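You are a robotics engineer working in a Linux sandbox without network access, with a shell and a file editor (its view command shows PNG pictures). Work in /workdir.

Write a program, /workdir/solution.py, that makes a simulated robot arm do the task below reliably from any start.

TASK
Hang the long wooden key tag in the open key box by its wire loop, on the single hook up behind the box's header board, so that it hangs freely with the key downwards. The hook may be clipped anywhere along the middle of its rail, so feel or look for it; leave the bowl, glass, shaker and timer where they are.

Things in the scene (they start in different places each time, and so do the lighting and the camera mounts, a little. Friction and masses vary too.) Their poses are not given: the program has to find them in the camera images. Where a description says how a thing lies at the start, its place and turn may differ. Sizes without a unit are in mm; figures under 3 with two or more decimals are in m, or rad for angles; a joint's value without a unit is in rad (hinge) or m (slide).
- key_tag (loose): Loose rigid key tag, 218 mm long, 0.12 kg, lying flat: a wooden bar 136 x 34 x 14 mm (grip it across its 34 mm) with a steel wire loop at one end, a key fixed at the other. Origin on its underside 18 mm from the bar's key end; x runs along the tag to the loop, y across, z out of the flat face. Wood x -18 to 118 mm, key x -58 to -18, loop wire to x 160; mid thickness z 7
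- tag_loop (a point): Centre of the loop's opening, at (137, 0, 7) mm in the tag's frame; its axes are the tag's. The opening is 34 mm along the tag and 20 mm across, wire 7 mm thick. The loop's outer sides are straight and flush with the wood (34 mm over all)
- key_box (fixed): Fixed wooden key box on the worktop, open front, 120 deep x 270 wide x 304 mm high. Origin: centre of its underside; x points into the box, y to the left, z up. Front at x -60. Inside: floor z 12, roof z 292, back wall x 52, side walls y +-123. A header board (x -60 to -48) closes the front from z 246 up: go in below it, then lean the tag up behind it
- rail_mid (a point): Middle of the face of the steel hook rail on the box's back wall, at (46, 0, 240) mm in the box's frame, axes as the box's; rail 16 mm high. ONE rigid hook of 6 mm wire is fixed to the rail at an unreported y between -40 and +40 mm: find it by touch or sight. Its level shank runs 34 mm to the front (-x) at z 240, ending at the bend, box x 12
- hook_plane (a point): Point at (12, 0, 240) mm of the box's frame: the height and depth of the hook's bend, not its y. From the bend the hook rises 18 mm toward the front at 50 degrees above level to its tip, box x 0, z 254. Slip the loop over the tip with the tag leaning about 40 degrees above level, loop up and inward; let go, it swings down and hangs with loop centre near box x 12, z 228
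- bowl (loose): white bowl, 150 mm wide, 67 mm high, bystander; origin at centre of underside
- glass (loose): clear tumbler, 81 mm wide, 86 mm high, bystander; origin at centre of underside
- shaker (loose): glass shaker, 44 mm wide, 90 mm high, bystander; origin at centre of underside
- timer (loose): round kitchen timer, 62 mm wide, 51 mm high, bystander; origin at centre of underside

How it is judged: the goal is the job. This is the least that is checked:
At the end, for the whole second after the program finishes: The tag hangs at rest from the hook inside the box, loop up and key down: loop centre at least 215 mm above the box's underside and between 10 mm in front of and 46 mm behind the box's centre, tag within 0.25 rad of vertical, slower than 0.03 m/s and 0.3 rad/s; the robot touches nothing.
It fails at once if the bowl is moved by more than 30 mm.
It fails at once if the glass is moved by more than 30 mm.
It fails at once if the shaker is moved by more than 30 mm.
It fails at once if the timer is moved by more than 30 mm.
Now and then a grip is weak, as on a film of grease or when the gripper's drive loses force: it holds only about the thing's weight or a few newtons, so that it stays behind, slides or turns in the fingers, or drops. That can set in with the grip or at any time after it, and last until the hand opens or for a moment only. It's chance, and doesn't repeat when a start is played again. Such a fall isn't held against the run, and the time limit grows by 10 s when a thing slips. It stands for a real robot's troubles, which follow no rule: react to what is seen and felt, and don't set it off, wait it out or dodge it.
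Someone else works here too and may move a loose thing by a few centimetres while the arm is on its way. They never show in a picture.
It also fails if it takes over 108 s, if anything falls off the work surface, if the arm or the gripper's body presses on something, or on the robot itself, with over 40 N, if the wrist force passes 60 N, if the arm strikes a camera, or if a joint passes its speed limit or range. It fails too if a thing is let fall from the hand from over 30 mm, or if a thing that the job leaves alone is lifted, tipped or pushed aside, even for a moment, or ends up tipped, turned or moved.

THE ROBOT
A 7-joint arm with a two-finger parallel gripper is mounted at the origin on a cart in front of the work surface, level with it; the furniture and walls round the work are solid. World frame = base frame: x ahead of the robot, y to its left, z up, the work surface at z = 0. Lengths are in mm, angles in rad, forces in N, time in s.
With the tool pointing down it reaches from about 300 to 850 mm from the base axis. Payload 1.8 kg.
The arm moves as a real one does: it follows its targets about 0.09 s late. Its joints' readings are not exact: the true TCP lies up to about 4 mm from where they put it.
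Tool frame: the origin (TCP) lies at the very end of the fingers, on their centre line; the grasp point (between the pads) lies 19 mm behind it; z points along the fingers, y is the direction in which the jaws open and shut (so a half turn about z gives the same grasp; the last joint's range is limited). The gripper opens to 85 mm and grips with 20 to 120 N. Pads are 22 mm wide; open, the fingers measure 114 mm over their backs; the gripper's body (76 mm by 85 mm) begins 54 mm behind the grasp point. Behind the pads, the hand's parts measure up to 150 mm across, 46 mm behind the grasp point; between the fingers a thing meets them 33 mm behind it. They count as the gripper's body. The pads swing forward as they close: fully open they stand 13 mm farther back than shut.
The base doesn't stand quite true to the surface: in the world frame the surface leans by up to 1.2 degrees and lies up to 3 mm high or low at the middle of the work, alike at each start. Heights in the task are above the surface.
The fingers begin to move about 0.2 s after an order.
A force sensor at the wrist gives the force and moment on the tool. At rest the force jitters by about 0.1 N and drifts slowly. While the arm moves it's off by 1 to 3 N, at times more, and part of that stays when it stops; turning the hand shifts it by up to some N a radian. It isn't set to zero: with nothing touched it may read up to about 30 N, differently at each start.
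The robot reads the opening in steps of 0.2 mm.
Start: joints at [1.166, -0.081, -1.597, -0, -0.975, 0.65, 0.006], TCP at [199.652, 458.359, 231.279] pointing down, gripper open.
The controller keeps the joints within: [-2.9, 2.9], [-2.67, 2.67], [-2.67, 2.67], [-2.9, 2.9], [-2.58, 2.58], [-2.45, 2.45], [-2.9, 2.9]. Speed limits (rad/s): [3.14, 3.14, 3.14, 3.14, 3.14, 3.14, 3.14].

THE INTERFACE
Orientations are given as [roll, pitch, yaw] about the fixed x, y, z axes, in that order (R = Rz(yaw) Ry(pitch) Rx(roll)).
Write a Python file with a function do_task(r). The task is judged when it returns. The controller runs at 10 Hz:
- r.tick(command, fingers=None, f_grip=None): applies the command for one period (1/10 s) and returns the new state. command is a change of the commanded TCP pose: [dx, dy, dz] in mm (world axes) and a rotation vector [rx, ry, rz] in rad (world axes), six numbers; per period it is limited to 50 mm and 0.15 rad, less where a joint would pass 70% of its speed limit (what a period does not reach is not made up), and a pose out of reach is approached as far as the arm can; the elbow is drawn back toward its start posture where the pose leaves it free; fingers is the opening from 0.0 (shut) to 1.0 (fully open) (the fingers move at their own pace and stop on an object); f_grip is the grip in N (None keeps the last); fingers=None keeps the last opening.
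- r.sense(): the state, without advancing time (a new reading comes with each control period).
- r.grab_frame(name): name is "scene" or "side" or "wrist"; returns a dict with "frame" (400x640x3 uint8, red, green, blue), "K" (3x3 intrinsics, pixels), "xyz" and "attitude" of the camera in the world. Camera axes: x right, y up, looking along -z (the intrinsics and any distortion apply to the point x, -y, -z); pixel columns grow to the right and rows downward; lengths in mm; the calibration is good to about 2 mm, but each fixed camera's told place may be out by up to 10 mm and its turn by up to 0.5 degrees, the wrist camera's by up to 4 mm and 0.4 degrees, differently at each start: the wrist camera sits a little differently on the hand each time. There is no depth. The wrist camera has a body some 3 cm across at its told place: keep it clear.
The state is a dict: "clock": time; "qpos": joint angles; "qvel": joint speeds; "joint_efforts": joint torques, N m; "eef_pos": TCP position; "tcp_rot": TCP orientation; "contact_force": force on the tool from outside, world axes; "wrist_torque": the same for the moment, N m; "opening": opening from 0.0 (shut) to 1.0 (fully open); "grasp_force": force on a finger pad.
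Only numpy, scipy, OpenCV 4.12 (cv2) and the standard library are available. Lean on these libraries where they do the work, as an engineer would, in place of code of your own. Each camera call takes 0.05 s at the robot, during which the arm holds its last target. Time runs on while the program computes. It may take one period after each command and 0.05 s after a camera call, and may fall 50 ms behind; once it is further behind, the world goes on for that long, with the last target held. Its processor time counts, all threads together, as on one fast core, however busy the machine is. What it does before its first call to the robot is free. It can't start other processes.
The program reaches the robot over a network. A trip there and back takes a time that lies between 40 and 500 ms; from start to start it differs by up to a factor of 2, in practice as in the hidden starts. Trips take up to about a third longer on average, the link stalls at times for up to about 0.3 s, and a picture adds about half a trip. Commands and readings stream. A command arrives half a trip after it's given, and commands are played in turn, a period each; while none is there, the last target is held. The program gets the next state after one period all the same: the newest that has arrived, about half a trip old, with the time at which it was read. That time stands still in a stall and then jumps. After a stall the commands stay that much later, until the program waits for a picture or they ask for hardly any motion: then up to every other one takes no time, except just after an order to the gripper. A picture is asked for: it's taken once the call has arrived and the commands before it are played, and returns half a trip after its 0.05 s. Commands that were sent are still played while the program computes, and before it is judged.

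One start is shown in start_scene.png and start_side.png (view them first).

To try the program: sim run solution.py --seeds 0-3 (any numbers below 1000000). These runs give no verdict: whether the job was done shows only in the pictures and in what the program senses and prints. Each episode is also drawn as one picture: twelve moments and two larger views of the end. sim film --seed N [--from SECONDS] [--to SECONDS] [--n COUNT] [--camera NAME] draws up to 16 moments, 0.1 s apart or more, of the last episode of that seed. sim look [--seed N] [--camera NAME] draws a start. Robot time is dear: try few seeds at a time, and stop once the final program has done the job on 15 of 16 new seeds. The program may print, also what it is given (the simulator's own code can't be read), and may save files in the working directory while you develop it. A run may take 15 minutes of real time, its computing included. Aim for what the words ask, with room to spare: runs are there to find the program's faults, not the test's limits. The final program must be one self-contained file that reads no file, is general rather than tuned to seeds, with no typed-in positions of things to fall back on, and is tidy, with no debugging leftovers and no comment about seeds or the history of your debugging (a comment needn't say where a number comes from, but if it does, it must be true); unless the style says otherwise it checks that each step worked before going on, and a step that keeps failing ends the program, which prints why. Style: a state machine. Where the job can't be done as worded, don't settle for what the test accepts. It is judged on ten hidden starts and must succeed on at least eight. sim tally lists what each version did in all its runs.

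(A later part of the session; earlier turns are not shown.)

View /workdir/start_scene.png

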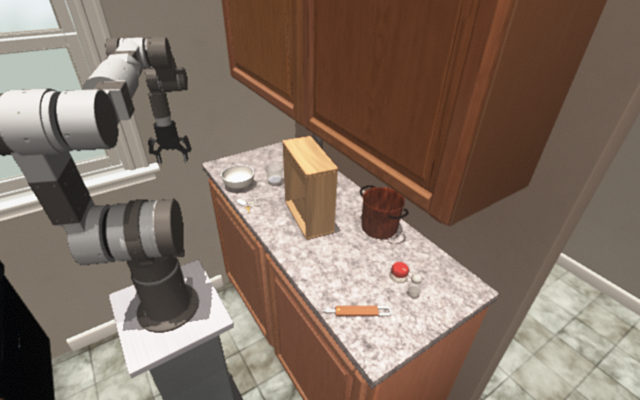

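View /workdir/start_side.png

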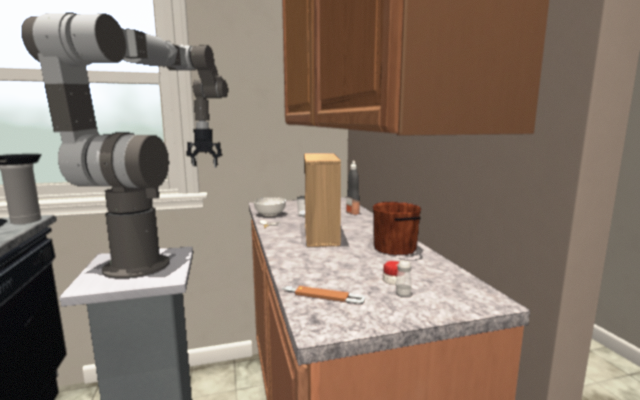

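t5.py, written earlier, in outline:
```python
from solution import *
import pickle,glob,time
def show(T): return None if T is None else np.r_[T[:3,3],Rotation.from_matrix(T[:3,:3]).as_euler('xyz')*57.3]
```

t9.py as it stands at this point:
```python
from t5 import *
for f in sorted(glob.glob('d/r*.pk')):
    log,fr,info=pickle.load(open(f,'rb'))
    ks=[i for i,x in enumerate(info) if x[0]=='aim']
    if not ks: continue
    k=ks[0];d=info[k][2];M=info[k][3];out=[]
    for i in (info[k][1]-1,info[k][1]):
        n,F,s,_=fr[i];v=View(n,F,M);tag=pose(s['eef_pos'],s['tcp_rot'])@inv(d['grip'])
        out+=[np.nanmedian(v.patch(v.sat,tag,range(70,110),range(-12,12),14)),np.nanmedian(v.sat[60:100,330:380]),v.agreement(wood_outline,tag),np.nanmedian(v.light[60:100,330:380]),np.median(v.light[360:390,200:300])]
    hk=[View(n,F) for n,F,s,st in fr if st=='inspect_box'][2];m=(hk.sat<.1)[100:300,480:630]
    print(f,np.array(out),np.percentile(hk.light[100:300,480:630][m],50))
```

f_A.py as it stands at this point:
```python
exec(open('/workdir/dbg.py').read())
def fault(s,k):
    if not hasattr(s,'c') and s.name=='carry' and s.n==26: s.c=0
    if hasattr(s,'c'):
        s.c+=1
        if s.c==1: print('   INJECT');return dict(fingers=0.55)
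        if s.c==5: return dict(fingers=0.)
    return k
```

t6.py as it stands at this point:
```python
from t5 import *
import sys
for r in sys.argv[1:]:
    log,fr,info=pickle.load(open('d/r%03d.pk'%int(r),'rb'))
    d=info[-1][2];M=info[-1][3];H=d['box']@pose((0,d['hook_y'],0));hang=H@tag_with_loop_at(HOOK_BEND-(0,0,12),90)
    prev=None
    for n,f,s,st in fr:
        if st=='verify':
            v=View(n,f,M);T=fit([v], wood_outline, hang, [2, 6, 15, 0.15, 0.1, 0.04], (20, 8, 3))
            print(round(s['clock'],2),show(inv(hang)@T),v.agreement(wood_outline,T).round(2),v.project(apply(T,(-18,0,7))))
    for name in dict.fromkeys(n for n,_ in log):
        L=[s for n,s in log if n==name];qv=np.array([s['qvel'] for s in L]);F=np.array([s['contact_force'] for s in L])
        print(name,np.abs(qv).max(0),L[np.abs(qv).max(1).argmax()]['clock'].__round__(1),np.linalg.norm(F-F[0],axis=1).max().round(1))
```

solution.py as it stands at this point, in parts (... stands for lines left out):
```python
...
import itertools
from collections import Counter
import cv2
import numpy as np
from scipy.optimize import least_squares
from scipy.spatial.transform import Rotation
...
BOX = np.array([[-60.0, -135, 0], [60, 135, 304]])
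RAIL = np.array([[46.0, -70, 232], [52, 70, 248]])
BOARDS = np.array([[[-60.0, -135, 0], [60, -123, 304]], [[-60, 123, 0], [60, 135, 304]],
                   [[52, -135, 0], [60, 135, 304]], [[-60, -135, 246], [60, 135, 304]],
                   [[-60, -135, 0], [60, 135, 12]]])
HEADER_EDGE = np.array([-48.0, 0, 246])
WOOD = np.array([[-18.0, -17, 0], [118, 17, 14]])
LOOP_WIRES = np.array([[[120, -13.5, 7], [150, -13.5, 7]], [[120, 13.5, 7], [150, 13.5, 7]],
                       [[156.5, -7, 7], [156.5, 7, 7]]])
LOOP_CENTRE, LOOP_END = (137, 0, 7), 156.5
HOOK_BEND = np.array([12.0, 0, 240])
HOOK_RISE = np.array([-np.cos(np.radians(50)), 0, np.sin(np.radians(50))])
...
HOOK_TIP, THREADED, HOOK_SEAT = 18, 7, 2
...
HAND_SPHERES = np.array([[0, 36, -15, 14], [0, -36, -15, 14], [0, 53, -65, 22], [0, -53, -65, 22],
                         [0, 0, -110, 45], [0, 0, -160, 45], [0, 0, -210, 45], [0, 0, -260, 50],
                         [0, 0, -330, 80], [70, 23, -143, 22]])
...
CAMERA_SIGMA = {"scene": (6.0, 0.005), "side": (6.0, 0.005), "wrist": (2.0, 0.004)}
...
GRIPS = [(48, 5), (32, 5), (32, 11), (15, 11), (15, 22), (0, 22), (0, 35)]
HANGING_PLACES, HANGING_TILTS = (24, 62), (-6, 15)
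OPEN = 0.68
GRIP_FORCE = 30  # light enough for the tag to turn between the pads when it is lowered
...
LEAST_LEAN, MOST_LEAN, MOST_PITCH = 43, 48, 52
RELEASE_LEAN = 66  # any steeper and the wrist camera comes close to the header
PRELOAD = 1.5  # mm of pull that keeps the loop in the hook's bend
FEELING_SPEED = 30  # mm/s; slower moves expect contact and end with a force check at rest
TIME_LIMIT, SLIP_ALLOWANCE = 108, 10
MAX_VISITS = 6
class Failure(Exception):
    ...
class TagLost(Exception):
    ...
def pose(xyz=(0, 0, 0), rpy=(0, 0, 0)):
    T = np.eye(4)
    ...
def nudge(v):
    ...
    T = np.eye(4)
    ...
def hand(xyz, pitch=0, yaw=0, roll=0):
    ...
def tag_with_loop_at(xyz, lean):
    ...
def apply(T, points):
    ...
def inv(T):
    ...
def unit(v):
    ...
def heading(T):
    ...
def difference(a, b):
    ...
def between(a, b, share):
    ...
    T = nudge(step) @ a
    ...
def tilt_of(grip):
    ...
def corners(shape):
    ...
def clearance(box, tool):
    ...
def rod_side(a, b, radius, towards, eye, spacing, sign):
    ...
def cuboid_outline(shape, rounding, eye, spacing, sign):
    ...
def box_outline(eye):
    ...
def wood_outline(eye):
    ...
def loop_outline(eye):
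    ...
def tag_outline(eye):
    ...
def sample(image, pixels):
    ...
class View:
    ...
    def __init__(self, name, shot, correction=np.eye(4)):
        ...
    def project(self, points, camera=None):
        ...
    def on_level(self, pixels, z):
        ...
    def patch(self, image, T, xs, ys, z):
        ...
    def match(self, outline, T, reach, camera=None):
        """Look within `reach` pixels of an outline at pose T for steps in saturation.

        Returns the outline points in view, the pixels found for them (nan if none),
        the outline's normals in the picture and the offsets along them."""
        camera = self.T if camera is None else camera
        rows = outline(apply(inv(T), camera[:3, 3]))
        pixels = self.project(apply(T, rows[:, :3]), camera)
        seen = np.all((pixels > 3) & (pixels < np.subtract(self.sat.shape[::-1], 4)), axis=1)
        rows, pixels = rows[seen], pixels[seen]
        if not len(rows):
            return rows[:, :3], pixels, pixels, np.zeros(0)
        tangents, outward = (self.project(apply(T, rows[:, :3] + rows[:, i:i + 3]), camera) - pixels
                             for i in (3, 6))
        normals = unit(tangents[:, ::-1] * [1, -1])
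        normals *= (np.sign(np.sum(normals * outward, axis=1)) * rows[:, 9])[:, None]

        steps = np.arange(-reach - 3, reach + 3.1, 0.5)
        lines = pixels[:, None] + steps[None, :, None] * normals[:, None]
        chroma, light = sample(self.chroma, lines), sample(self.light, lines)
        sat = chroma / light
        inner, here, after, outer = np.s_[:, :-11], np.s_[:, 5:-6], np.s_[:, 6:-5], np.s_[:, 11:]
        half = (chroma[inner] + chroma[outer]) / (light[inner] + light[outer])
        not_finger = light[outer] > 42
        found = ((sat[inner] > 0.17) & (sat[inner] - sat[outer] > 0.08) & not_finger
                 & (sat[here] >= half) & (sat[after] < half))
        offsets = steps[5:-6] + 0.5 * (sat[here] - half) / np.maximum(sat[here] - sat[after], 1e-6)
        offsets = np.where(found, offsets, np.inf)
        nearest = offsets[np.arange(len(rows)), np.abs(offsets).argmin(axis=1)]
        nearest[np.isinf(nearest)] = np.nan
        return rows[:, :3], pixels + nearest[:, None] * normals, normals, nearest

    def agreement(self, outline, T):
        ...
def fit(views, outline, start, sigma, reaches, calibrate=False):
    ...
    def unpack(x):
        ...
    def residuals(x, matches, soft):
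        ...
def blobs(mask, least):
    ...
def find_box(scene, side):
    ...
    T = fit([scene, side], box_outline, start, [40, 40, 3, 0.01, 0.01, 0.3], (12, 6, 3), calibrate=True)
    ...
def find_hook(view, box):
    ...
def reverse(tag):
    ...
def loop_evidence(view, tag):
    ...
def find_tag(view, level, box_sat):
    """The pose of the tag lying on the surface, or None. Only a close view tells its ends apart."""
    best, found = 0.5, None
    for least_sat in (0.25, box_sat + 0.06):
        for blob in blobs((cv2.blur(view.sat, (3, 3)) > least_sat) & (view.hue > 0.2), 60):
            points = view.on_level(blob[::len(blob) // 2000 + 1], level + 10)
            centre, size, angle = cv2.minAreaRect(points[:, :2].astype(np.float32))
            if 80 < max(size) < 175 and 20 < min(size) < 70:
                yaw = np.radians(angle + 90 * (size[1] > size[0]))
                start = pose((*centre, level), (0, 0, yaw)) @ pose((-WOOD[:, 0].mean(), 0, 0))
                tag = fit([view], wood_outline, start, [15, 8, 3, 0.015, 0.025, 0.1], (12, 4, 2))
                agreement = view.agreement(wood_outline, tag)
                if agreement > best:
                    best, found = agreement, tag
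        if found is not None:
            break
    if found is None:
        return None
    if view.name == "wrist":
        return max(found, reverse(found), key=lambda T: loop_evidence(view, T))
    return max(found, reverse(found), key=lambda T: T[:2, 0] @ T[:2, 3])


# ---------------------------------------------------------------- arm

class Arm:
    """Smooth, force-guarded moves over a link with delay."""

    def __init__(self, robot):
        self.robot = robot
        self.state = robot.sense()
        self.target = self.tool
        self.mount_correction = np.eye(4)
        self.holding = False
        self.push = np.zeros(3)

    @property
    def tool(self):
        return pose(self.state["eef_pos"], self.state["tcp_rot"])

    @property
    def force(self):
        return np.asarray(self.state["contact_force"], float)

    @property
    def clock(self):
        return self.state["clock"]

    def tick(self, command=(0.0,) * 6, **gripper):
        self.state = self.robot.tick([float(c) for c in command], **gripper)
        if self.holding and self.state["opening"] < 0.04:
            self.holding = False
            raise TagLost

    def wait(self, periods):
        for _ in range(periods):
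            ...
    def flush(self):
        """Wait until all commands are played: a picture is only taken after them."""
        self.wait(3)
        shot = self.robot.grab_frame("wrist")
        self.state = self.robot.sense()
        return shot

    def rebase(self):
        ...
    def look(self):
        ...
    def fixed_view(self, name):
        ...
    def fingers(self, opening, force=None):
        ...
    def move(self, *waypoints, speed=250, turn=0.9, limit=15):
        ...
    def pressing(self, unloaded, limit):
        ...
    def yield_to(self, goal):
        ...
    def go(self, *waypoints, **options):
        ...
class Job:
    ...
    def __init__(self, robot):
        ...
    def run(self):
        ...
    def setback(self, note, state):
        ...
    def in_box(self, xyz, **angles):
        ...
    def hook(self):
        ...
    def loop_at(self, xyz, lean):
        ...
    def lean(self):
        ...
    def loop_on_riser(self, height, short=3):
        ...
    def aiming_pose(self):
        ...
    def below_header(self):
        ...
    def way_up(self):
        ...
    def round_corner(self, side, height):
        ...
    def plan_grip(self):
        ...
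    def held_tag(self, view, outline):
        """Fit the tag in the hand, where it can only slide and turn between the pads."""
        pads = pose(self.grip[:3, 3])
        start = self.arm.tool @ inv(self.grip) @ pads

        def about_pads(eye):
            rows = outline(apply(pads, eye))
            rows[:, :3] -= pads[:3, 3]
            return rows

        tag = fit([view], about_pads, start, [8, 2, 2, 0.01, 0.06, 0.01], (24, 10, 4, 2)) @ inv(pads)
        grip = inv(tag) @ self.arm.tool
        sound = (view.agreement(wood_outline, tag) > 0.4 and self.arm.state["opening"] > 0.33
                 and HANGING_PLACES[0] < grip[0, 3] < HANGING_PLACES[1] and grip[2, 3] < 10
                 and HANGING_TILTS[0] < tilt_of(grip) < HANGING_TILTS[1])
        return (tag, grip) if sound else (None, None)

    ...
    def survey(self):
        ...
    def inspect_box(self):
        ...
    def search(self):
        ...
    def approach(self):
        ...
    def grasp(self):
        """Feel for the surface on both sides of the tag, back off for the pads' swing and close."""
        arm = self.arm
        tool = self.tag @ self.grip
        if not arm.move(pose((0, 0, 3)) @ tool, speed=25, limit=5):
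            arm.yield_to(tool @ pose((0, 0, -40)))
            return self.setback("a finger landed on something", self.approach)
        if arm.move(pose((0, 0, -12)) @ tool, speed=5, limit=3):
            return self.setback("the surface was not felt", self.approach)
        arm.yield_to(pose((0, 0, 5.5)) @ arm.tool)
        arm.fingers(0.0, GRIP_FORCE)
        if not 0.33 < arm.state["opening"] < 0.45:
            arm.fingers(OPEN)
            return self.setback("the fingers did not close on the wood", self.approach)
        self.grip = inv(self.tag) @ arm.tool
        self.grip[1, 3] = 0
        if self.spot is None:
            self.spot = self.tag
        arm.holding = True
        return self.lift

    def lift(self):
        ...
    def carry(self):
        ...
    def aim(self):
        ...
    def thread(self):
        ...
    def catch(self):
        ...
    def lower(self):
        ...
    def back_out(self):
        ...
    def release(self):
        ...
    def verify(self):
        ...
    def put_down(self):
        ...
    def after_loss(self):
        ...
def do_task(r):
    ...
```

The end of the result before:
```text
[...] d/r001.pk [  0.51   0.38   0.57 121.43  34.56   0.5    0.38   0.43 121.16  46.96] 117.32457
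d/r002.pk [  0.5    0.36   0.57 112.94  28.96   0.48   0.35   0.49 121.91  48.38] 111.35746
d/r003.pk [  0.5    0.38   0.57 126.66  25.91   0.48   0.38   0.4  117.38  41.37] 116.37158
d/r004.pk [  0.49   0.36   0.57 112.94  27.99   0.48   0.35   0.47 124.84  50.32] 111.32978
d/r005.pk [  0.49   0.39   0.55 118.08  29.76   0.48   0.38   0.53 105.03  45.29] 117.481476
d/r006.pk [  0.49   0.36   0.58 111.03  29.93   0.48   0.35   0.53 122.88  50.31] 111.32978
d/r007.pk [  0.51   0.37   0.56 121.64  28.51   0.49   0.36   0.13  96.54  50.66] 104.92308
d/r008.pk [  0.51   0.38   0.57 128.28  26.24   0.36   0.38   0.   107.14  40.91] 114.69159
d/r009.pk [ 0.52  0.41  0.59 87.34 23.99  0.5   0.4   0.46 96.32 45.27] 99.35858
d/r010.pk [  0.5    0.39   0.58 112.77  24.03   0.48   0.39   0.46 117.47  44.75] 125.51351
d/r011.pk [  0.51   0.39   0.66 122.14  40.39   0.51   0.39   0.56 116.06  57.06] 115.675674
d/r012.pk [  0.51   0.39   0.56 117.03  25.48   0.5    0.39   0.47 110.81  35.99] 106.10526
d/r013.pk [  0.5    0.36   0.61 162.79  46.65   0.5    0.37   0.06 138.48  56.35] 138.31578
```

```bash
cd /workdir; python3 - <<'E'
s=open('solution.py').read()
def rep(a,b):
    global s
    assert a in s,a
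    s=s.replace(a,b)
rep("        chroma, light = sample(self.chroma, lines), sample(self.light, lines)\n","""        beside = 1.5 * unit(tangents)[:, None]
        chroma, light = (np.mean([sample(image, lines + i * beside) for i in (-1, 0, 1)], axis=0)
                         for image in (self.chroma, self.light))
""")
rep("sat[outer] > 0.08","sat[outer] > 0.055")
rep("view.agreement(wood_outline, tag) > 0.4 and self","view.agreement(wood_outline, tag) > 0.33 and self")
rep("box_sat + 0.06","box_sat + 0.05")
open('solution.py','w').write(s)
E
cat > t9.py <<'E'
from t5 import *
for f in sorted(glob.glob('d/r*.pk')):
    log,fr,info=pickle.load(open(f,'rb'))
    C=np.array([show(inv(pose(s['eef_pos'],s['tcp_rot']))@pose(F['xyz'],F['attitude']))[:3] for n,F,s,_ in fr if n=='wrist'])
    ks=[i for i,x in enumerate(info) if x[0]=='aim']
    if not ks: continue
    k=ks[0];d=info[k][2];M=info[k][3];out=[]
    for i in (info[k][1]-1,info[k][1]):
        n,F,s,_=fr[i];v=View(n,F,M)
        j=Job.__new__(Job);j.arm=Arm.__new__(Arm);j.arm.state=s;j.grip=d['grip'];tag,g=j.held_tag(v,tag_outline)
        out+=[None] if g is None else [apply(inv(g),LOOP_CENTRE),round(v.agreement(wood_outline,tag),2)]
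    H=d['box']@pose((0,d['hook_y'],0));hang=H@tag_with_loop_at(HOOK_BEND-(0,0,12),90);ag=[]
    for n,F,s,st in fr:
        if st=='verify':
            v=View(n,F,M);T=fit([v], wood_outline, hang, [2, 6, 15, 0.15, 0.1, 0.04], (20, 8, 3));ag.append(v.agreement(wood_outline,T))
    print(f[2:6],np.abs(C-np.median(C,0)).max().round(1),*out,np.array(ag[:5]))
E
python3 t9.py; python3 t5.py | head -20
```

```text
r000 1.4 [89.41  0.62  0.05] 0.6 [90.09  0.25 -0.18] 0.57 [0.76 0.71 0.77 0.81]
r001 1.7 [88.17 -1.08  0.69] 0.57 [90.44 -1.31  0.08] 0.54 [0.8  0.83 0.8  0.8  0.76]
r002 2.1 [90.37 -0.24  0.14] 0.57 [92.31 -0.24 -0.37] 0.57 [0.77 0.74 0.71 0.7  0.75]
r003 1.8 [88.57  0.35  1.36] 0.57 [89.86 -0.18  0.62] 0.59 [0.72 0.73 0.77 0.79 0.67]
r004 2.4 [87.66 -0.38 10.08] 0.57 [88.83 -0.11  9.7 ] 0.54 [0.74 0.8  0.84 0.78 0.81]
r005 1.4 [88.92  0.26  4.12] 0.58 [89.62 -0.    3.33] 0.62 [0.82 0.79 0.85 0.81 0.79]
r006 2.4 [89.79 -0.35  4.89] 0.6 [91.42 -0.26  4.22] 0.6 [0.77 0.82 0.83 0.82 0.81]
r007 2.1 [90.4  -0.3   3.03] 0.57 [89.55  0.29  3.57] 0.54 [0.82 0.86 0.83 0.82 0.81]
r008 2.0 [88.78  0.09 -1.66] 0.6 None [0.   0.   0.   0.81 0.83]
r009 1.4 [90.49 -0.03 -0.33] 0.61 [91.31 -0.26 -0.82] 0.56 [0.73 0.78 0.79 0.81 0.76]
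r010 2.5 [87.89 -0.62  0.37] 0.57 [90.   -0.92 -0.41] 0.5 [0.01 0.01 0.01 0.76 0.8 ]
r011 1.7 [87.02 -0.48  0.5 ] 0.66 [89.25 -0.52 -0.14] 0.68 [0.84 0.83 0.88 0.83 0.81]
r012 2.3 [88.56  0.08  2.84] 0.58 [89.85 -0.39  2.49] 0.55 []
r013 1.2 [88.99  0.89  1.17] 0.58 [90.01 -0.03  0.48] 0.6 [0.68 0.71 0.8  0.78 0.69]
[625.25  87.37   1.61  -0.48  -0.04 -11.45] [ 467.4  -252.43   -1.62   -0.26    1.86   10.19] 0.57
[625.54 179.41   0.74  -0.83   0.13   9.67] [ 462.25 -254.19   -1.66   -0.29    1.72    7.61] 0.28
[612.73 100.27   1.6   -0.16  -0.47  -9.54] [ 443.4  -279.66    0.62   -0.17    0.98   -2.18] 0.32
[610.56  87.07  -0.86  -0.68  -0.61   1.42] [ 451.13 -227.43   -0.6    -0.57    0.87   -9.29] 0.38
[626.93 161.86   1.57  -0.46  -0.29  -5.14] [ 444.99 -312.08   -2.07   -0.33    1.86    3.67] 0.44
[632.46 123.48  -0.26  -0.01  -0.39  -9.72] [ 444.48 -213.41   -1.38   -0.21    1.58   14.11] 0.51
[625.14 103.81   2.23  -0.69  -0.45  -3.37] [ 457.   -230.94   -1.83   -0.52   -0.1   -25.13] 0.4
[621.48 179.91   0.93  -0.35  -0.48  -6.79] [ 496.87 -216.96    0.07   -0.62    1.25  -11.43] 0.42
[627.9   96.04   1.9   -0.61  -0.02   6.01] [ 494.87 -324.74   -1.79   -0.22    1.78    6.39] 0.35
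[621.87 180.64  -0.18  -0.58  -0.29   6.09] [ 463.12 -311.71   -0.6    -0.47    0.83  -16.37] 0.38
[639.7   88.58   2.45  -0.54  -0.22  -8.17] [ 494.63 -290.06   -1.47   -0.14    1.33   13.37] 0.35
[603.7  123.09   0.97  -0.53  -0.42 -10.83] [ 482.53 -220.37   -1.18   -0.41    0.22  -24.14] 0.33
[610.03  81.5    4.14  -1.    -0.67   2.32] 0.9553571428571429
[609.18  79.63   3.57  -1.37  -0.61   2.26] [-0.68 -1.36 -1.9   0.04 -0.23 -0.05] 0.17075344299999973
[609.1   79.65   3.6   -1.4   -0.6    2.29] [np.float64(-5.375), np.float64(-5.5)] [np.float64(0.7009345794392523), np.float64(0.7523809523809524)]
2 [ 449.47 -240.96    0.68    0.33   -0.6   -10.54]
0.9821428571428571 0.9590909090909091 0.2681818181818182
6 [ 429.73 -213.8     1.09    0.37   -0.1   -10.14]
0.9821428571428571 0.8590909090909091 0.2
7 [ 429.74 -213.19    2.33    0.12    0.57   -9.96]
```

```bash
cd /workdir; python3 - <<'E'
s=open('solution.py').read()
def rep(a,b):
    global s
    assert a in s,a
    s=s.replace(a,b)
rep('''        self.state = robot.sense()
        self.target = self.tool
''','''        shot = robot.grab_frame("wrist")
        self.state = robot.sense()
        self.target = self.tool = pose(self.state["eef_pos"], self.state["tcp_rot"])
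        self.mount = inv(self.tool) @ pose(shot["xyz"], shot["attitude"])
''')
rep('''    @property
    def tool(self):
        return pose(self.state["eef_pos"], self.state["tcp_rot"])

''','')
rep('''**gripper)
        if self.holding''','''**gripper)
        self.tool = pose(self.state["eef_pos"], self.state["tcp_rot"])
        if self.holding''')
rep('''        self.state = self.robot.sense()
        return shot''','''        self.state = self.robot.sense()
        self.tool = pose(shot["xyz"], shot["attitude"]) @ inv(self.mount)  # fresher than the streamed state
        return shot''')
rep("self.push = np.zeros(3)\n","self.push = np.zeros(3)  # the force last measured at rest, less that at the start of the move\n")
open('solution.py','w').write(s)
E
sed -i "s/s.n==26/s.n==27/" f_A.py; sed "s/s.n==27/s.n==40/" f_A.py > f_A2.py
sim run f_A.py --seeds 12; sim run f_A2.py --seeds 13
```

```text
seed 12: ran (76.99 s, 0.27 s of it while the program computed)
  peaks (forces smoothed over 0.04 s; joint_speed as a share of its limit): {'wrist_N': 18.22, 'joint_speed': 0.52}
  printed:
      0.3 s  survey
      0.3 s  inspect_box
       box [615.6 180.3   3.1  -1.1  -0.8  -6.9] hook -21.9 sat 0.37 mount [ 0.5 -2.7 -2.9  0.1 -0.3  0. ]
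     11.0 s  approach
     15.4 s  grasp
       grip [  46.4    0.     2.1 -180.    -4.1    0. ] push [-2.9  3.3 15.5] 
     20.2 s  lift
       grip [  45.8    0.     1.9 -180.    -3.6   -0.1] push [-2.9  3.3 15.5] 
     21.3 s  carry
       INJECT
             the tag slipped out of the fingers
     25.1 s  after_loss
     26.0 s  search
     28.2 s  approach
     32.5 s  grasp
       grip [ 47.2   0.    2.  179.2  -5.3   0.2] push [-5.4  1.2 17.7] 
     38.2 s  lift
             the tag is not held fit for hanging
       grip [ 47.2   0.    2.  179.2  -5.3   0.2] push [-5.4  1.2 17.7] 
     39.3 s  put_down
             the tag slipped out of the fingers
     39.4 s  after_loss
     40.2 s  approach
     43.3 s  grasp
       grip [ 46.8   0.    2.1 179.4  -5.2   0.1] push [-5.3  0.9 17.5] 
     48.7 s  lift
       grip [ 47.7   0.2   1.7 179.5  -5.5  -0.1] push [-5.3  0.9 17.5] 
     49.9 s  carry
     53.4 s  aim
       grip [ 47.6   0.2   1.8 179.3  -3.9   0.1] push [-5.3  0.9 17.5] [614.5 181.4   2.2  -1.   -0.8  -6.9]
     54.1 s  thread
       loop [  5.3   0.1 242.6  -0.  -48.    0. ] push [ 0.2 -0.   0.5]
     61.4 s  catch
       loop [ -3.7   0.5 235.    0.  -48.3  -0. ] push [ 9.3 -0.8  6.8]
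     64.2 s  lower
       loop [ 26.6  -0.2 208.9  -0.1 -48.2   0.1] push [-9.5  1.4 -6.8]
     67.7 s  release
     68.7 s  verify
    The tag hangs at rest on the hook.
    qmin [-0.45, -0.71, -2.46, -1.16, -1.09, 0.07, -1.07] qmax [1.17, 0.17, -1.6, 0.16, -0.68, 0.65, 1.65]
    d/r015.pk
seed 12 drawn, picture: /workdir/pics/film_32_12.png
1 run
seed 13: ran (70.05 s, 0.21 s of it while the program computed)
  peaks (forces smoothed over 0.04 s; joint_speed as a share of its limit): {'wrist_N': 22.64, 'joint_speed': 0.36}; upsets: ['key_tag was moved 32 mm at 13.1 s']
  printed:
      0.4 s  survey
      0.4 s  inspect_box
       box [636.6 166.9   3.5  -1.2  -0.9  -4.9] hook 35.8 sat 0.38 mount [-1.2 -1.3 -1.7 -0.2 -0.   0.2]
     12.0 s  approach
     16.7 s  grasp
       grip [  47.     0.     0.7 -179.9   -4.7    0.2] push [-3.8  3.3 18.3] 
     22.3 s  lift
       grip [  46.5    0.3    0.5 -179.9   -4.5   -0.2] push [-3.8  3.3 18.3] 
     23.8 s  carry
       INJECT
     28.9 s  aim
             the tag slipped out of the fingers
     29.0 s  after_loss
     30.0 s  search
     31.7 s  approach
     35.5 s  grasp
       grip [ 46.8   0.   -3.2 179.3  -4.1   0.1] push [-5.6 -1.1 21.6] 
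     42.3 s  lift
       grip [ 45.9   0.4  -3.1 179.4  -2.4  -0.3] push [-5.6 -1.1 21.6] 
     43.6 s  carry
     45.0 s  aim
       grip [ 45.7   0.2  -2.6 179.1  -1.5  -0.1] push [-5.6 -1.1 21.6] [636.2 168.4   3.2  -1.2  -0.9  -4.9]
     46.0 s  thread
       loop [  5.3   0.  242.6  -0.  -48.    0. ] push [ 0.3 -0.2 -0.5]
     53.9 s  catch
       loop [ -3.6   0.6 234.7   0.1 -48.3  -0. ] push [ 8.8 -1.5  6.4]
     56.9 s  lower
       loop [ 25.7   0.7 207.9  -0.3 -48.1   0.5] push [-9.5  1.1  0.3]
     60.6 s  release
     61.9 s  verify
    The tag hangs at rest on the hook.
    qmin [-0.51, -0.66, -2.41, -1.14, -1.04, 0.04, -1.14] qmax [1.17, 0.14, -1.6, 0.15, -0.64, 0.65, 1.58]
    d/r016.pk
seed 13 drawn, picture: /workdir/pics/film_33_13.png
1 run
```

```bash
cd /workdir; sed -n 1,60p solution.py; sim run solution.py --seeds 100-103 | tee o1.txt | grep -vE "s  (survey|inspect_box|approach|grasp|lift|carry|aim|thread|catch|lower|release)$|printed"
```

```text
"""Hang the wooden key tag by its loop on the hook inside the key box.

A state machine finds the box and the tag, looks under the header board for the
hook, picks the tag up, aims the loop by a picture that shows both loop and box,
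threads it, pulls to feel that it has caught, lets go and watches it settle.

Poses are 4x4 matrices; lengths are in mm, forces in N.
"""
import itertools
from collections import Counter

import cv2
import numpy as np
from scipy.optimize import least_squares
from scipy.spatial.transform import Rotation

cv2.setNumThreads(1)

# Shapes as (low corner, high corner), each in its thing's own frame.
BOX = np.array([[-60.0, -135, 0], [60, 135, 304]])
RAIL = np.array([[46.0, -70, 232], [52, 70, 248]])
BOARDS = np.array([[[-60.0, -135, 0], [60, -123, 304]], [[-60, 123, 0], [60, 135, 304]],
                   [[52, -135, 0], [60, 135, 304]], [[-60, -135, 246], [60, 135, 304]],
                   [[-60, -135, 0], [60, 135, 12]]])
HEADER_EDGE = np.array([-48.0, 0, 246])
WOOD = np.array([[-18.0, -17, 0], [118, 17, 14]])
LOOP_WIRES = np.array([[[120, -13.5, 7], [150, -13.5, 7]], [[120, 13.5, 7], [150, 13.5, 7]],
                       [[156.5, -7, 7], [156.5, 7, 7]]])
LOOP_CENTRE, LOOP_END = (137, 0, 7), 156.5
HOOK_BEND = np.array([12.0, 0, 240])
HOOK_RISE = np.array([-np.cos(np.radians(50)), 0, np.sin(np.radians(50))])
# Heights up the hook's rising end: its tip, a loop just threaded, a loop resting in the bend.
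HOOK_TIP, THREADED, HOOK_SEAT = 18, 7, 2
# Spheres (x, y, z, radius) that cover the hand, its camera and the wrist.
HAND_SPHERES = np.array([[0, 36, -15, 14], [0, -36, -15, 14], [0, 53, -65, 22], [0, -53, -65, 22],
                         [0, 0, -110, 45], [0, 0, -160, 45], [0, 0, -210, 45], [0, 0, -260, 50],
                         [0, 0, -330, 80], [70, 23, -143, 22]])

# Expected error of a camera's told place (mm) and turn (rad).
CAMERA_SIGMA = {"scene": (6.0, 0.005), "side": (6.0, 0.005), "wrist": (2.0, 0.004)}
# Grips as (place along the tag, tilt of the hand in degrees), best first. The later ones
# only serve to fetch a fallen tag out of the box: with them the arm would fold too tightly.
GRIPS = [(48, 5), (32, 5), (32, 11), (15, 11), (15, 22), (0, 22), (0, 35)]
HANGING_PLACES, HANGING_TILTS = (24, 62), (-6, 15)
OPEN = 0.68
GRIP_FORCE = 30  # light enough for the tag to turn between the pads when it is lowered
# Degrees above level. A steeper tag has more room between header and hook, but folds the arm more.
LEAST_LEAN, MOST_LEAN, MOST_PITCH = 43, 48, 52
RELEASE_LEAN = 66  # any steeper and the wrist camera comes close to the header
PRELOAD = 1.5  # mm of pull that keeps the loop in the hook's bend
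FEELING_SPEED = 30  # mm/s; slower moves expect contact and end with a force check at rest
TIME_LIMIT, SLIP_ALLOWANCE = 108, 10
MAX_VISITS = 6


class Failure(Exception):
    """The job cannot go on."""


class TagLost(Exception):
seed 100: ran (52.73 s, 0.07 s of it while the program computed)
  peaks (forces smoothed over 0.04 s; joint_speed as a share of its limit): {'wrist_N': 16.28, 'joint_speed': 0.45}
     42.1 s  verify
    The tag hangs at rest on the hook.
seed 101: ran (65.2 s, 0.16 s of it while the program computed)
  peaks (forces smoothed over 0.04 s; joint_speed as a share of its limit): {'wrist_N': 19.42, 'joint_speed': 0.42}
             the tag is not held fit for hanging
     23.5 s  put_down
             the tag slipped out of the fingers
     23.6 s  after_loss
     56.7 s  verify
    The tag hangs at rest on the hook.
seed 102: ran (52.95 s, 0.07 s of it while the program computed)
  peaks (forces smoothed over 0.04 s; joint_speed as a share of its limit): {'wrist_N': 21.23, 'joint_speed': 0.44}; upsets: ['key_tag was moved 26 mm at 12.9 s']
     44.8 s  verify
    The tag hangs at rest on the hook.
seed 103: ran (52.11 s, 0.28 s of it while the program computed)
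  peaks (forces smoothed over 0.04 s; joint_speed as a share of its limit): {'wrist_N': 16.02, 'joint_speed': 0.46}; upsets: ['key_tag was moved 18 mm at 12.4 s']
     43.4 s  verify
    The tag hangs at rest on the hook.
seed 100 drawn, picture: /workdir/pics/film_37_100.png
seed 101 drawn, picture: /workdir/pics/film_37_101.png
seed 102 drawn, picture: /workdir/pics/film_37_102.png
seed 103 drawn, picture: /workdir/pics/film_37_103.png
4 run
```

```bash
cd /workdir; python3 - <<'E'
import pickle,numpy as np
log,fr,info=pickle.load(open('d/r015.pk','rb'))
for n,s in log:
    if 36.5<s['clock']<39.7 or 19<s['clock']<20.6: print(n,'%.1f z %.1f open %.3f grip %.1f'%(s['clock'],s['eef_pos'][2],s['opening'],s['grasp_force']),s['contact_force'].round(1))
E
sim film --seed 101 --from 20 --to 25 --n 12 --camera wrist
```

```bash
cd /workdir; sim run solution.py --seeds 104-107 | tee o2.txt | grep -vE "s  (survey|inspect_box|approach|grasp|lift|carry|aim|thread|catch|lower|release)$|printed|drawn"
```

```text
grasp 19.1 z 0.1 open 0.680 grip 7.8 [ 0.6 15.5 12.6]
grasp 19.2 z 0.1 open 0.680 grip 7.8 [ 0.6 15.7 12.6]
grasp 19.3 z 0.1 open 0.680 grip 7.8 [ 0.6 15.6 12.6]
grasp 19.4 z 0.1 open 0.680 grip 7.7 [ 0.6 15.6 12.5]
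grasp 19.5 z 0.4 open 0.680 grip 2.1 [ 3.3 13.8  1.3]
grasp 19.6 z 0.6 open 0.680 grip 0.2 [ 4.  12.3 -2.7]
grasp 20.1 z 4.0 open 0.389 grip 36.0 [ 1.6 12.2 10.1]
grasp 20.2 z 4.0 open 0.389 grip 36.0 [ 1.7 12.1 10. ]
lift 20.3 z 4.0 open 0.389 grip 36.0 [ 1.8 12.  10. ]
lift 20.4 z 4.0 open 0.389 grip 36.0 [ 1.6 12.1 10.1]
lift 20.5 z 4.0 open 0.389 grip 35.9 [ 1.8 12.1  9.6]
grasp 36.9 z -2.3 open 0.680 grip 8.8 [-1.6 13.8 14.6]
grasp 37.0 z -2.3 open 0.680 grip 8.8 [-1.5 13.8 14.6]
grasp 37.0 z -2.3 open 0.680 grip 8.8 [-1.6 13.8 14.7]
grasp 37.1 z -2.3 open 0.680 grip 8.4 [-1.2 13.9 13.8]
grasp 37.2 z -1.8 open 0.680 grip 0.9 [ 3.4 12.4 -0.9]
grasp 37.4 z -1.2 open 0.680 grip 0.0 [ 4.  12.  -2.8]
grasp 37.9 z 1.6 open 0.398 grip 7.5 [ 3.9 12.1  2. ]
grasp 38.0 z 1.6 open 0.398 grip 6.8 [ 4.2 12.2  2.4]
grasp 38.1 z 1.6 open 0.398 grip 6.7 [ 4.  12.1  2.4]
grasp 38.2 z 1.6 open 0.398 grip 6.7 [ 3.9 12.1  2.4]
lift 38.3 z 1.6 open 0.398 grip 6.7 [ 4.1 12.1  2.4]
lift 38.4 z 1.6 open 0.398 grip 6.7 [ 4.  12.2  2.3]
lift 38.5 z 1.6 open 0.398 grip 6.7 [ 4.2 12.3  2.3]
lift 38.6 z 2.7 open 0.398 grip 3.4 [ 3.  12.9 -3.9]
lift 38.7 z 11.9 open 0.395 grip 4.0 [ 2.4 13.  -3.9]
lift 38.8 z 26.8 open 0.242 grip 0.0 [ 3.3 11.7 -2.9]
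lift 38.9 z 37.0 open 0.054 grip 0.0 [ 3.6 11.9 -2. ]
put_down 39.4 z 38.2 open 0.000 grip 0.0 [ 3.3 12.5 -3.1]
after_loss 39.5 z 38.6 open 0.000 grip 0.0 [ 3.8 12.7 -2.6]
after_loss 39.6 z 38.2 open 0.000 grip 0.0 [ 3.4 12.5 -3.1]
picture: /workdir/pics/part_2_101.png
```

```text
seed 104: ran (53.23 s, 0.12 s of it while the program computed)
  peaks (forces smoothed over 0.04 s; joint_speed as a share of its limit): {'wrist_N': 16.14, 'joint_speed': 0.34}
     45.2 s  verify
    The tag hangs at rest on the hook.
seed 105: ran (51.28 s, 0.17 s of it while the program computed)
  peaks (forces smoothed over 0.04 s; joint_speed as a share of its limit): {'wrist_N': 14.69, 'joint_speed': 0.34}; upsets: ['key_tag was moved 29 mm at 12.6 s']
     42.2 s  verify
    The tag hangs at rest on the hook.
seed 106: ran (53.33 s, 0.15 s of it while the program computed)
  peaks (forces smoothed over 0.04 s; joint_speed as a share of its limit): {'wrist_N': 18.01, 'joint_speed': 0.4}
     45.2 s  verify
    The tag hangs at rest on the hook.
seed 107: ran (49.43 s, 0.13 s of it while the program computed)
  peaks (forces smoothed over 0.04 s; joint_speed as a share of its limit): {'wrist_N': 13.68, 'joint_speed': 0.4}
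     41.2 s  verify
    The tag hangs at rest on the hook.
4 run
```

```bash
cd /workdir; sed -i 's/pose((0, 0, 5.5)) @ arm.tool/pose((0, 0, 8.5)) @ arm.tool/; s/grip\[2, 3\] < 10/grip[2, 3] < 12/' solution.py; sim run dbg.py --seeds 14 | grep -E "seed|grip|hangs|peaks|pk"; python3 - <<'E'
import pickle,numpy as np
log,fr,info=pickle.load(open('d/r017.pk','rb'))
i=[n for n,s in log].index('lift')
for n,s in log[i-14:i+8:2]: print(n,'%.1f z %.1f open %.3f grip %.1f'%(s['clock'],s['eef_pos'][2],s['opening'],s['grasp_force']),s['contact_force'].round(1))
E
python3 t6.py 17 | head -8
```

```text
seed 14: ran (51.33 s, 0.2 s of it while the program computed)
  peaks (forces smoothed over 0.04 s; joint_speed as a share of its limit): {'wrist_N': 19.2, 'joint_speed': 0.45}
       grip [  46.4    0.     5.  -179.5   -5.1    0. ] push [-6.   0.9 18. ] 
       grip [  45.3   -0.3    3.6 -179.4   -5.2    0.3] push [-6.   0.9 18. ] 
       grip [  45.4   -0.5    4.  -179.6   -3.8    0.6] push [-6.   0.9 18. ] [634.7  97.5   3.6  -1.4  -0.7   8.7]
    The tag hangs at rest on the hook.
    d/r017.pk
seed 14 drawn, picture: /workdir/pics/film_42_14.png
grasp 18.8 z 0.1 open 0.680 grip 1.3 [5.3 4.9 0. ]
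grasp 19.0 z -0.1 open 0.680 grip 4.5 [3.1 5.  6.5]
grasp 19.2 z -0.2 open 0.680 grip 7.1 [ 1.3  5.4 11.4]
grasp 20.0 z -0.3 open 0.680 grip 9.0 [-0.2  6.2 15.2]
grasp 20.2 z -0.3 open 0.680 grip 9.0 [-0.4  6.2 15.3]
grasp 20.4 z -0.1 open 0.680 grip 3.9 [3.8 4.3 5.2]
grasp 21.2 z 5.9 open 0.389 grip 29.9 [ 5.9  4.9 -4. ]
lift 21.4 z 6.6 open 0.389 grip 29.9 [ 6.3  4.8 -4.2]
lift 21.6 z 6.9 open 0.389 grip 29.9 [ 6.1  4.8 -4.2]
lift 21.8 z 8.2 open 0.389 grip 29.9 [ 6.3  5.1 -5.2]
lift 22.0 z 30.5 open 0.389 grip 29.9 [ 6.1  4.7 -4.1]
45.41 [  0.1   -0.27 -18.72  10.87  -0.27   1.04] 0.74 [299.67 130.45]
46.52 [ -0.03  -0.1  -19.19  11.92   0.48   1.14] 0.76 [300.3  130.12]
47.83 [ -0.05  -0.16 -19.29  12.52   0.4    1.27] 0.76 [300.26 130.12]
48.74 [  0.01  -0.09 -19.86  12.13   0.08   1.15] 0.78 [300.11 129.29]
49.85 [  0.09  -0.12 -19.72  11.65   0.02   1.13] 0.74 [300.04 129.36]
inspect_box [0.78 0.72 0.52 0.87 0.33 0.33 1.43] 6.3 2.3
approach [0.5  0.86 0.5  0.22 0.28 0.33 1.19] 12.8 2.5
grasp [0.01 0.05 0.03 0.02 0.06 0.06 0.01] 20.5 19.0
```

```bash
cd /workdir; F='s  (survey|inspect_box|approach|grasp|lift|carry|aim|thread|catch|lower|release|verify)$|printed|drawn'; for s in 200-203 204-207; do sim run solution.py --seeds $s | tee -a fin.txt | grep -vE "$F"; done
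```

```text
seed 200: ran (49.03 s, 0.07 s of it while the program computed)
  peaks (forces smoothed over 0.04 s; joint_speed as a share of its limit): {'wrist_N': 15.41, 'joint_speed': 0.35}
    The tag hangs at rest on the hook.
seed 201: ran (53.19 s, 0.11 s of it while the program computed)
  peaks (forces smoothed over 0.04 s; joint_speed as a share of its limit): {'wrist_N': 17.85, 'joint_speed': 0.44}
    The tag hangs at rest on the hook.
seed 202: ran (48.18 s, 0.21 s of it while the program computed)
  peaks (forces smoothed over 0.04 s; joint_speed as a share of its limit): {'wrist_N': 12.7, 'joint_speed': 0.39}
    The tag hangs at rest on the hook.
seed 203: ran (52.98 s, 0.07 s of it while the program computed)
  peaks (forces smoothed over 0.04 s; joint_speed as a share of its limit): {'wrist_N': 18.11, 'joint_speed': 0.37}; upsets: ['key_tag was moved 23 mm at 12.7 s']
    The tag hangs at rest on the hook.
4 run
seed 204: ran (57.05 s, 0.14 s of it while the program computed)
  peaks (forces smoothed over 0.04 s; joint_speed as a share of its limit): {'wrist_N': 20.73, 'joint_speed': 0.33}
    The tag hangs at rest on the hook.
seed 205: ran (55.05 s, 0.23 s of it while the program computed)
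  peaks (forces smoothed over 0.04 s; joint_speed as a share of its limit): {'wrist_N': 20.73, 'joint_speed': 0.51}; upsets: ['key_tag was moved 21 mm at 13.4 s']
    The tag hangs at rest on the hook.
seed 206: ran (53.69 s, 0.1 s of it while the program computed)
  peaks (forces smoothed over 0.04 s; joint_speed as a share of its limit): {'wrist_N': 16.11, 'joint_speed': 0.35}; upsets: ['key_tag was moved 22 mm at 13.2 s']
    The tag hangs at rest on the hook.
seed 207: ran (52.51 s, 0.26 s of it while the program computed)
  peaks (forces smoothed over 0.04 s; joint_speed as a share of its limit): {'wrist_N': 19.22, 'joint_speed': 0.38}; upsets: ['key_tag was moved 16 mm at 12.6 s']
    The tag hangs at rest on the hook.
4 run
```

```bash
cd /workdir; F='s  (survey|inspect_box|approach|grasp|lift|carry|aim|thread|catch|lower|release|verify)$|printed|drawn'; for s in 208-211 212-215; do sim run solution.py --seeds $s | tee -a fin.txt | grep -vE "$F"; done; python3 - <<'E'
import cv2,re,numpy as np
fs=re.findall(r'picture: (\S+)',open('fin.txt').read());print(len(fs))
im=[]
for f in fs:
    a=cv2.imread(f);b=np.vstack([cv2.resize(a[675:,:600],(400,300)),np.hstack([cv2.resize(a[60:200,60:260],(200,140)),cv2.resize(a[510:650,960:1160],(200,140))])]);cv2.putText(b,f[-7:-4],(5,290),0,.8,(0,255,255),2);im.append(b)
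cv2.imwrite('m.png',np.vstack([np.hstack(im[i:i+4]) for i in range(0,len(im),4)]))
E
sim tally solution.py
```

View /workdir/m.png

```text
seed 208: ran (52.61 s, 0.53 s of it while the program computed)
  peaks (forces smoothed over 0.04 s; joint_speed as a share of its limit): {'wrist_N': 15.73, 'joint_speed': 0.39}
    The tag hangs at rest on the hook.
seed 209: ran (52.28 s, 0.79 s of it while the program computed)
  peaks (forces smoothed over 0.04 s; joint_speed as a share of its limit): {'wrist_N': 15.15, 'joint_speed': 0.43}
    The tag hangs at rest on the hook.
seed 210: ran (54.65 s, 0.66 s of it while the program computed)
  peaks (forces smoothed over 0.04 s; joint_speed as a share of its limit): {'wrist_N': 16.67, 'joint_speed': 0.37}; upsets: ['key_tag was moved 23 mm at 13.5 s']
    The tag hangs at rest on the hook.
seed 211: ran (51.66 s, 0.88 s of it while the program computed)
  peaks (forces smoothed over 0.04 s; joint_speed as a share of its limit): {'wrist_N': 13.68, 'joint_speed': 0.41}; upsets: ['key_tag was moved 22 mm at 13.2 s']
    The tag hangs at rest on the hook.
4 run
seed 212: ran (50.42 s, 0.47 s of it while the program computed)
  peaks (forces smoothed over 0.04 s; joint_speed as a share of its limit): {'wrist_N': 14.93, 'joint_speed': 0.43}
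    The tag hangs at rest on the hook.
seed 213: ran (55.23 s, 0.53 s of it while the program computed)
  peaks (forces smoothed over 0.04 s; joint_speed as a share of its limit): {'wrist_N': 21.88, 'joint_speed': 0.43}
    The tag hangs at rest on the hook.
seed 214: ran (48.73 s, 0.45 s of it while the program computed)
  peaks (forces smoothed over 0.04 s; joint_speed as a share of its limit): {'wrist_N': 14.09, 'joint_speed': 0.44}; upsets: ['key_tag was moved 24 mm at 11.9 s']
    The tag hangs at rest on the hook.
seed 215: ran (49.49 s, 0.29 s of it while the program computed)
  peaks (forces smoothed over 0.04 s; joint_speed as a share of its limit): {'wrist_N': 15.04, 'joint_speed': 0.48}; upsets: ['key_tag was moved 25 mm at 12.1 s']
    The tag hangs at rest on the hook.
4 run
16
versions 1-6: 24 runs
version 7, f_A.py: 1 runs, on seeds 5; peak wrist force 19 N, highest fall 64 mm, largest shift of a thing to be left alone 0 mm
version 8, f_B.py: 1 runs, on seeds 6; peak wrist force 16 N, highest fall 81 mm, largest shift of a thing to be left alone 0 mm
version 9, f_C.py: 1 runs, on seeds 7; peak wrist force 15 N, highest fall 10 mm, largest shift of a thing to be left alone 0 mm
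version 10, f_C.py: 1 runs, on seeds 8; peak wrist force 19 N, highest fall 67 mm, largest shift of a thing to be left alone 0 mm
version 11, f_D.py: 1 runs, on seeds 9; peak wrist force 15 N, highest fall 1 mm, largest shift of a thing to be left alone 0 mm
version 12, f_E.py: 1 runs, on seeds 10; peak wrist force 19 N, highest fall 0 mm, largest shift of a thing to be left alone 0 mm
version 13, f_W.py: 1 runs, on seeds 11; peak wrist force 17 N, highest fall 1 mm, largest shift of a thing to be left alone 0 mm
version 14, f_T.py: 1 runs, on seeds 12; peak wrist force 18 N, highest fall 717 mm, largest shift of a thing to be left alone 0 mm
version 15, f_A.py: 1 runs, on seeds 12; peak wrist force 18 N, highest fall 27 mm, largest shift of a thing to be left alone 0 mm
version 16, f_A2.py: 1 runs, on seeds 13; peak wrist force 23 N, highest fall 52 mm, largest shift of a thing to be left alone 0 mm
version 17, solution.py: 8 runs, on seeds 100-107; peak wrist force 21 N, highest fall 17 mm, largest shift of a thing to be left alone 0 mm
version 18, solution.py as it stands: 16 runs, on seeds 200-215; peak wrist force 22 N, highest fall 1 mm, largest shift of a thing to be left alone 0 mm
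```

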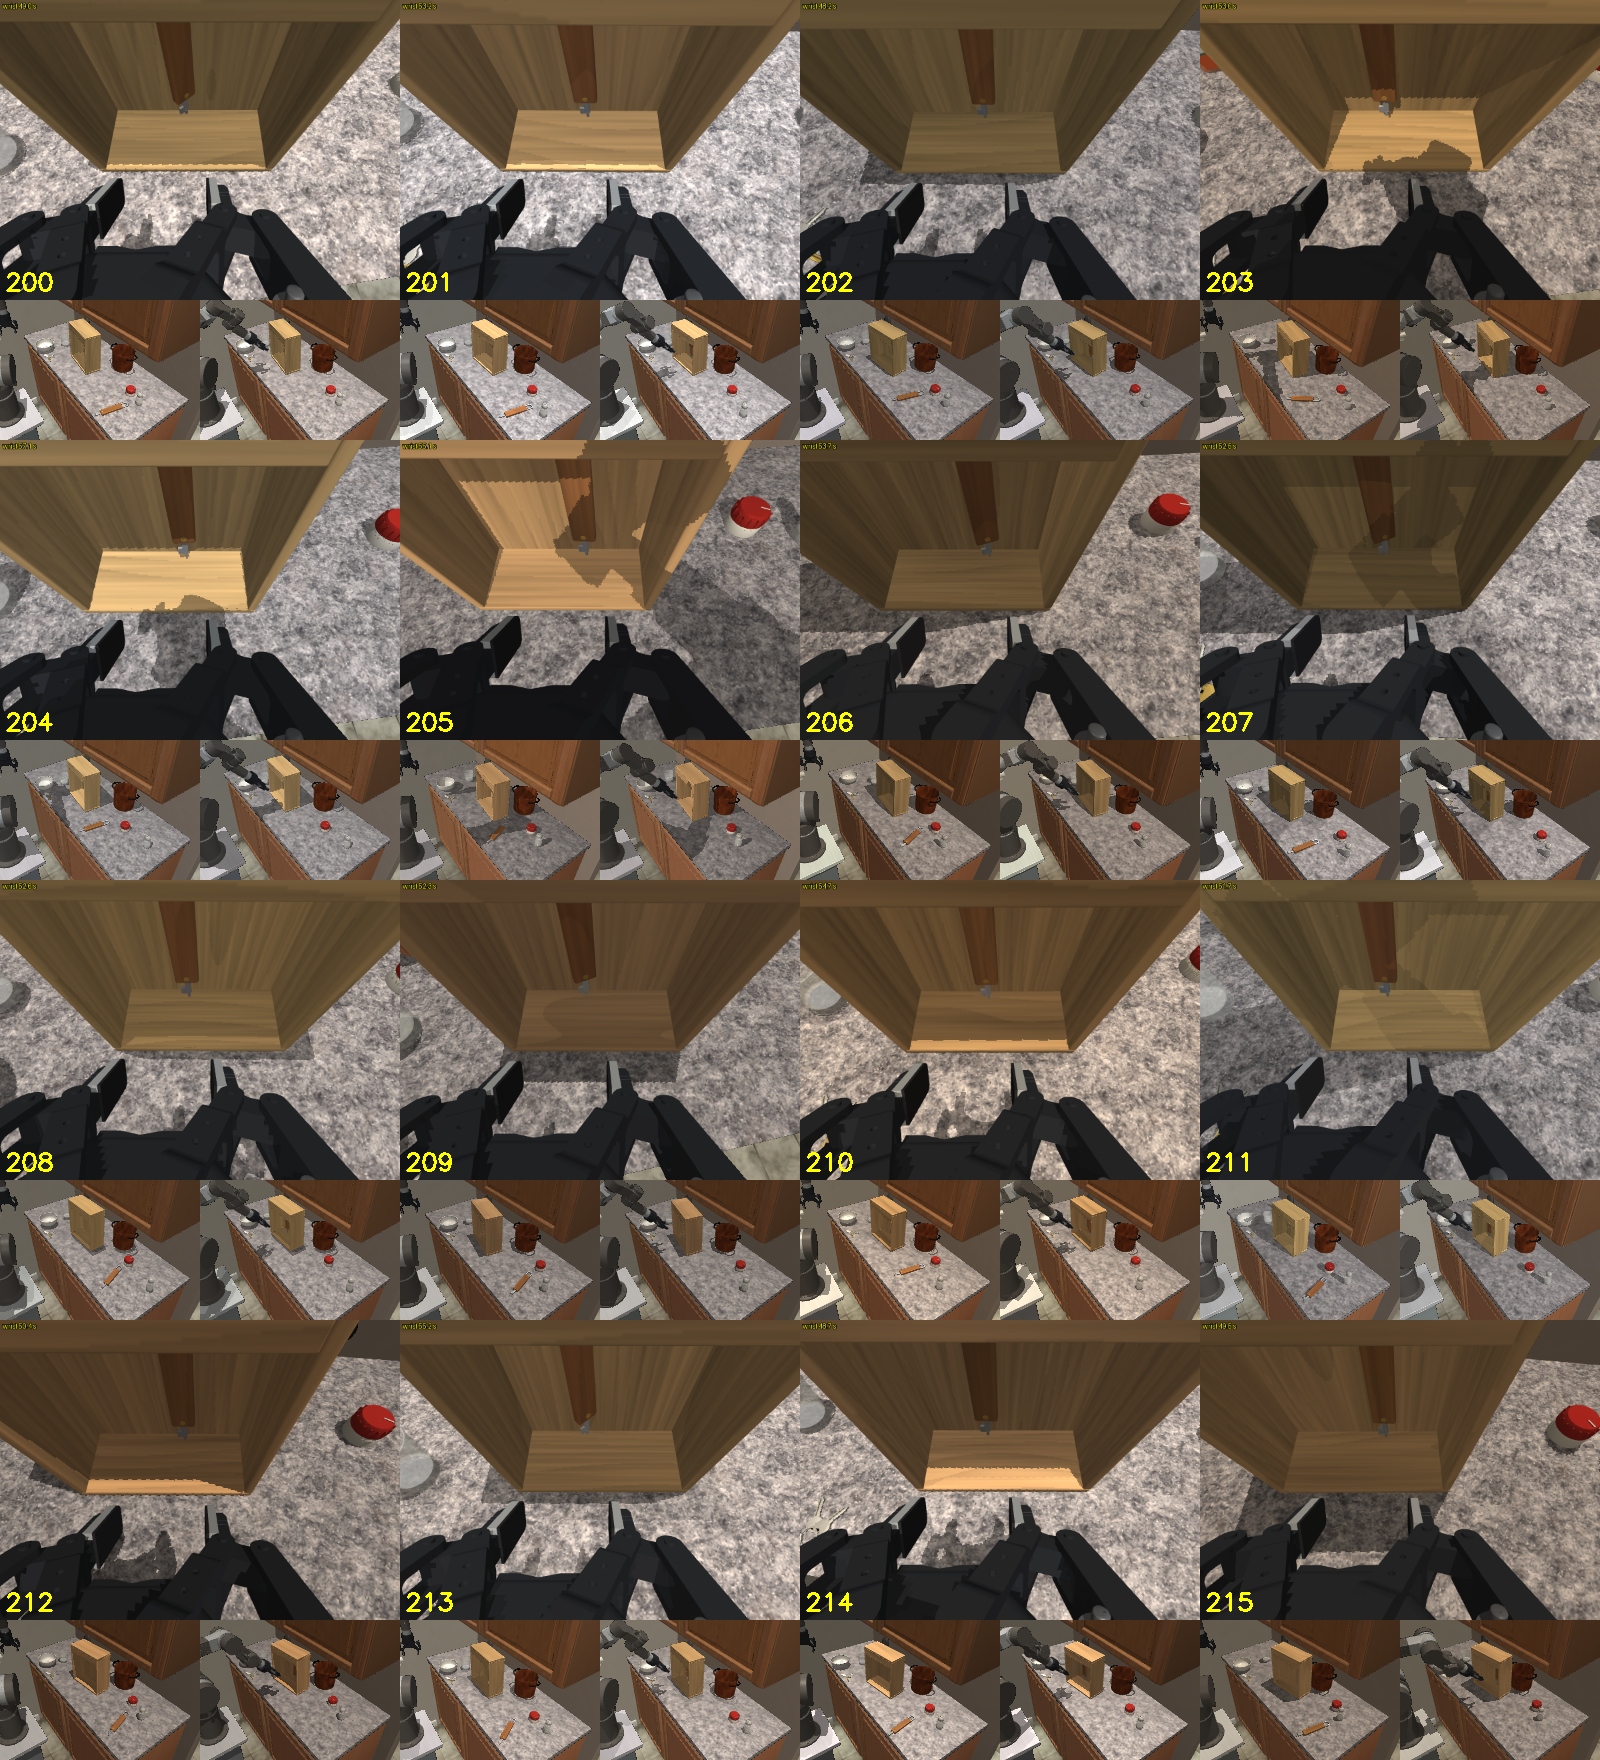

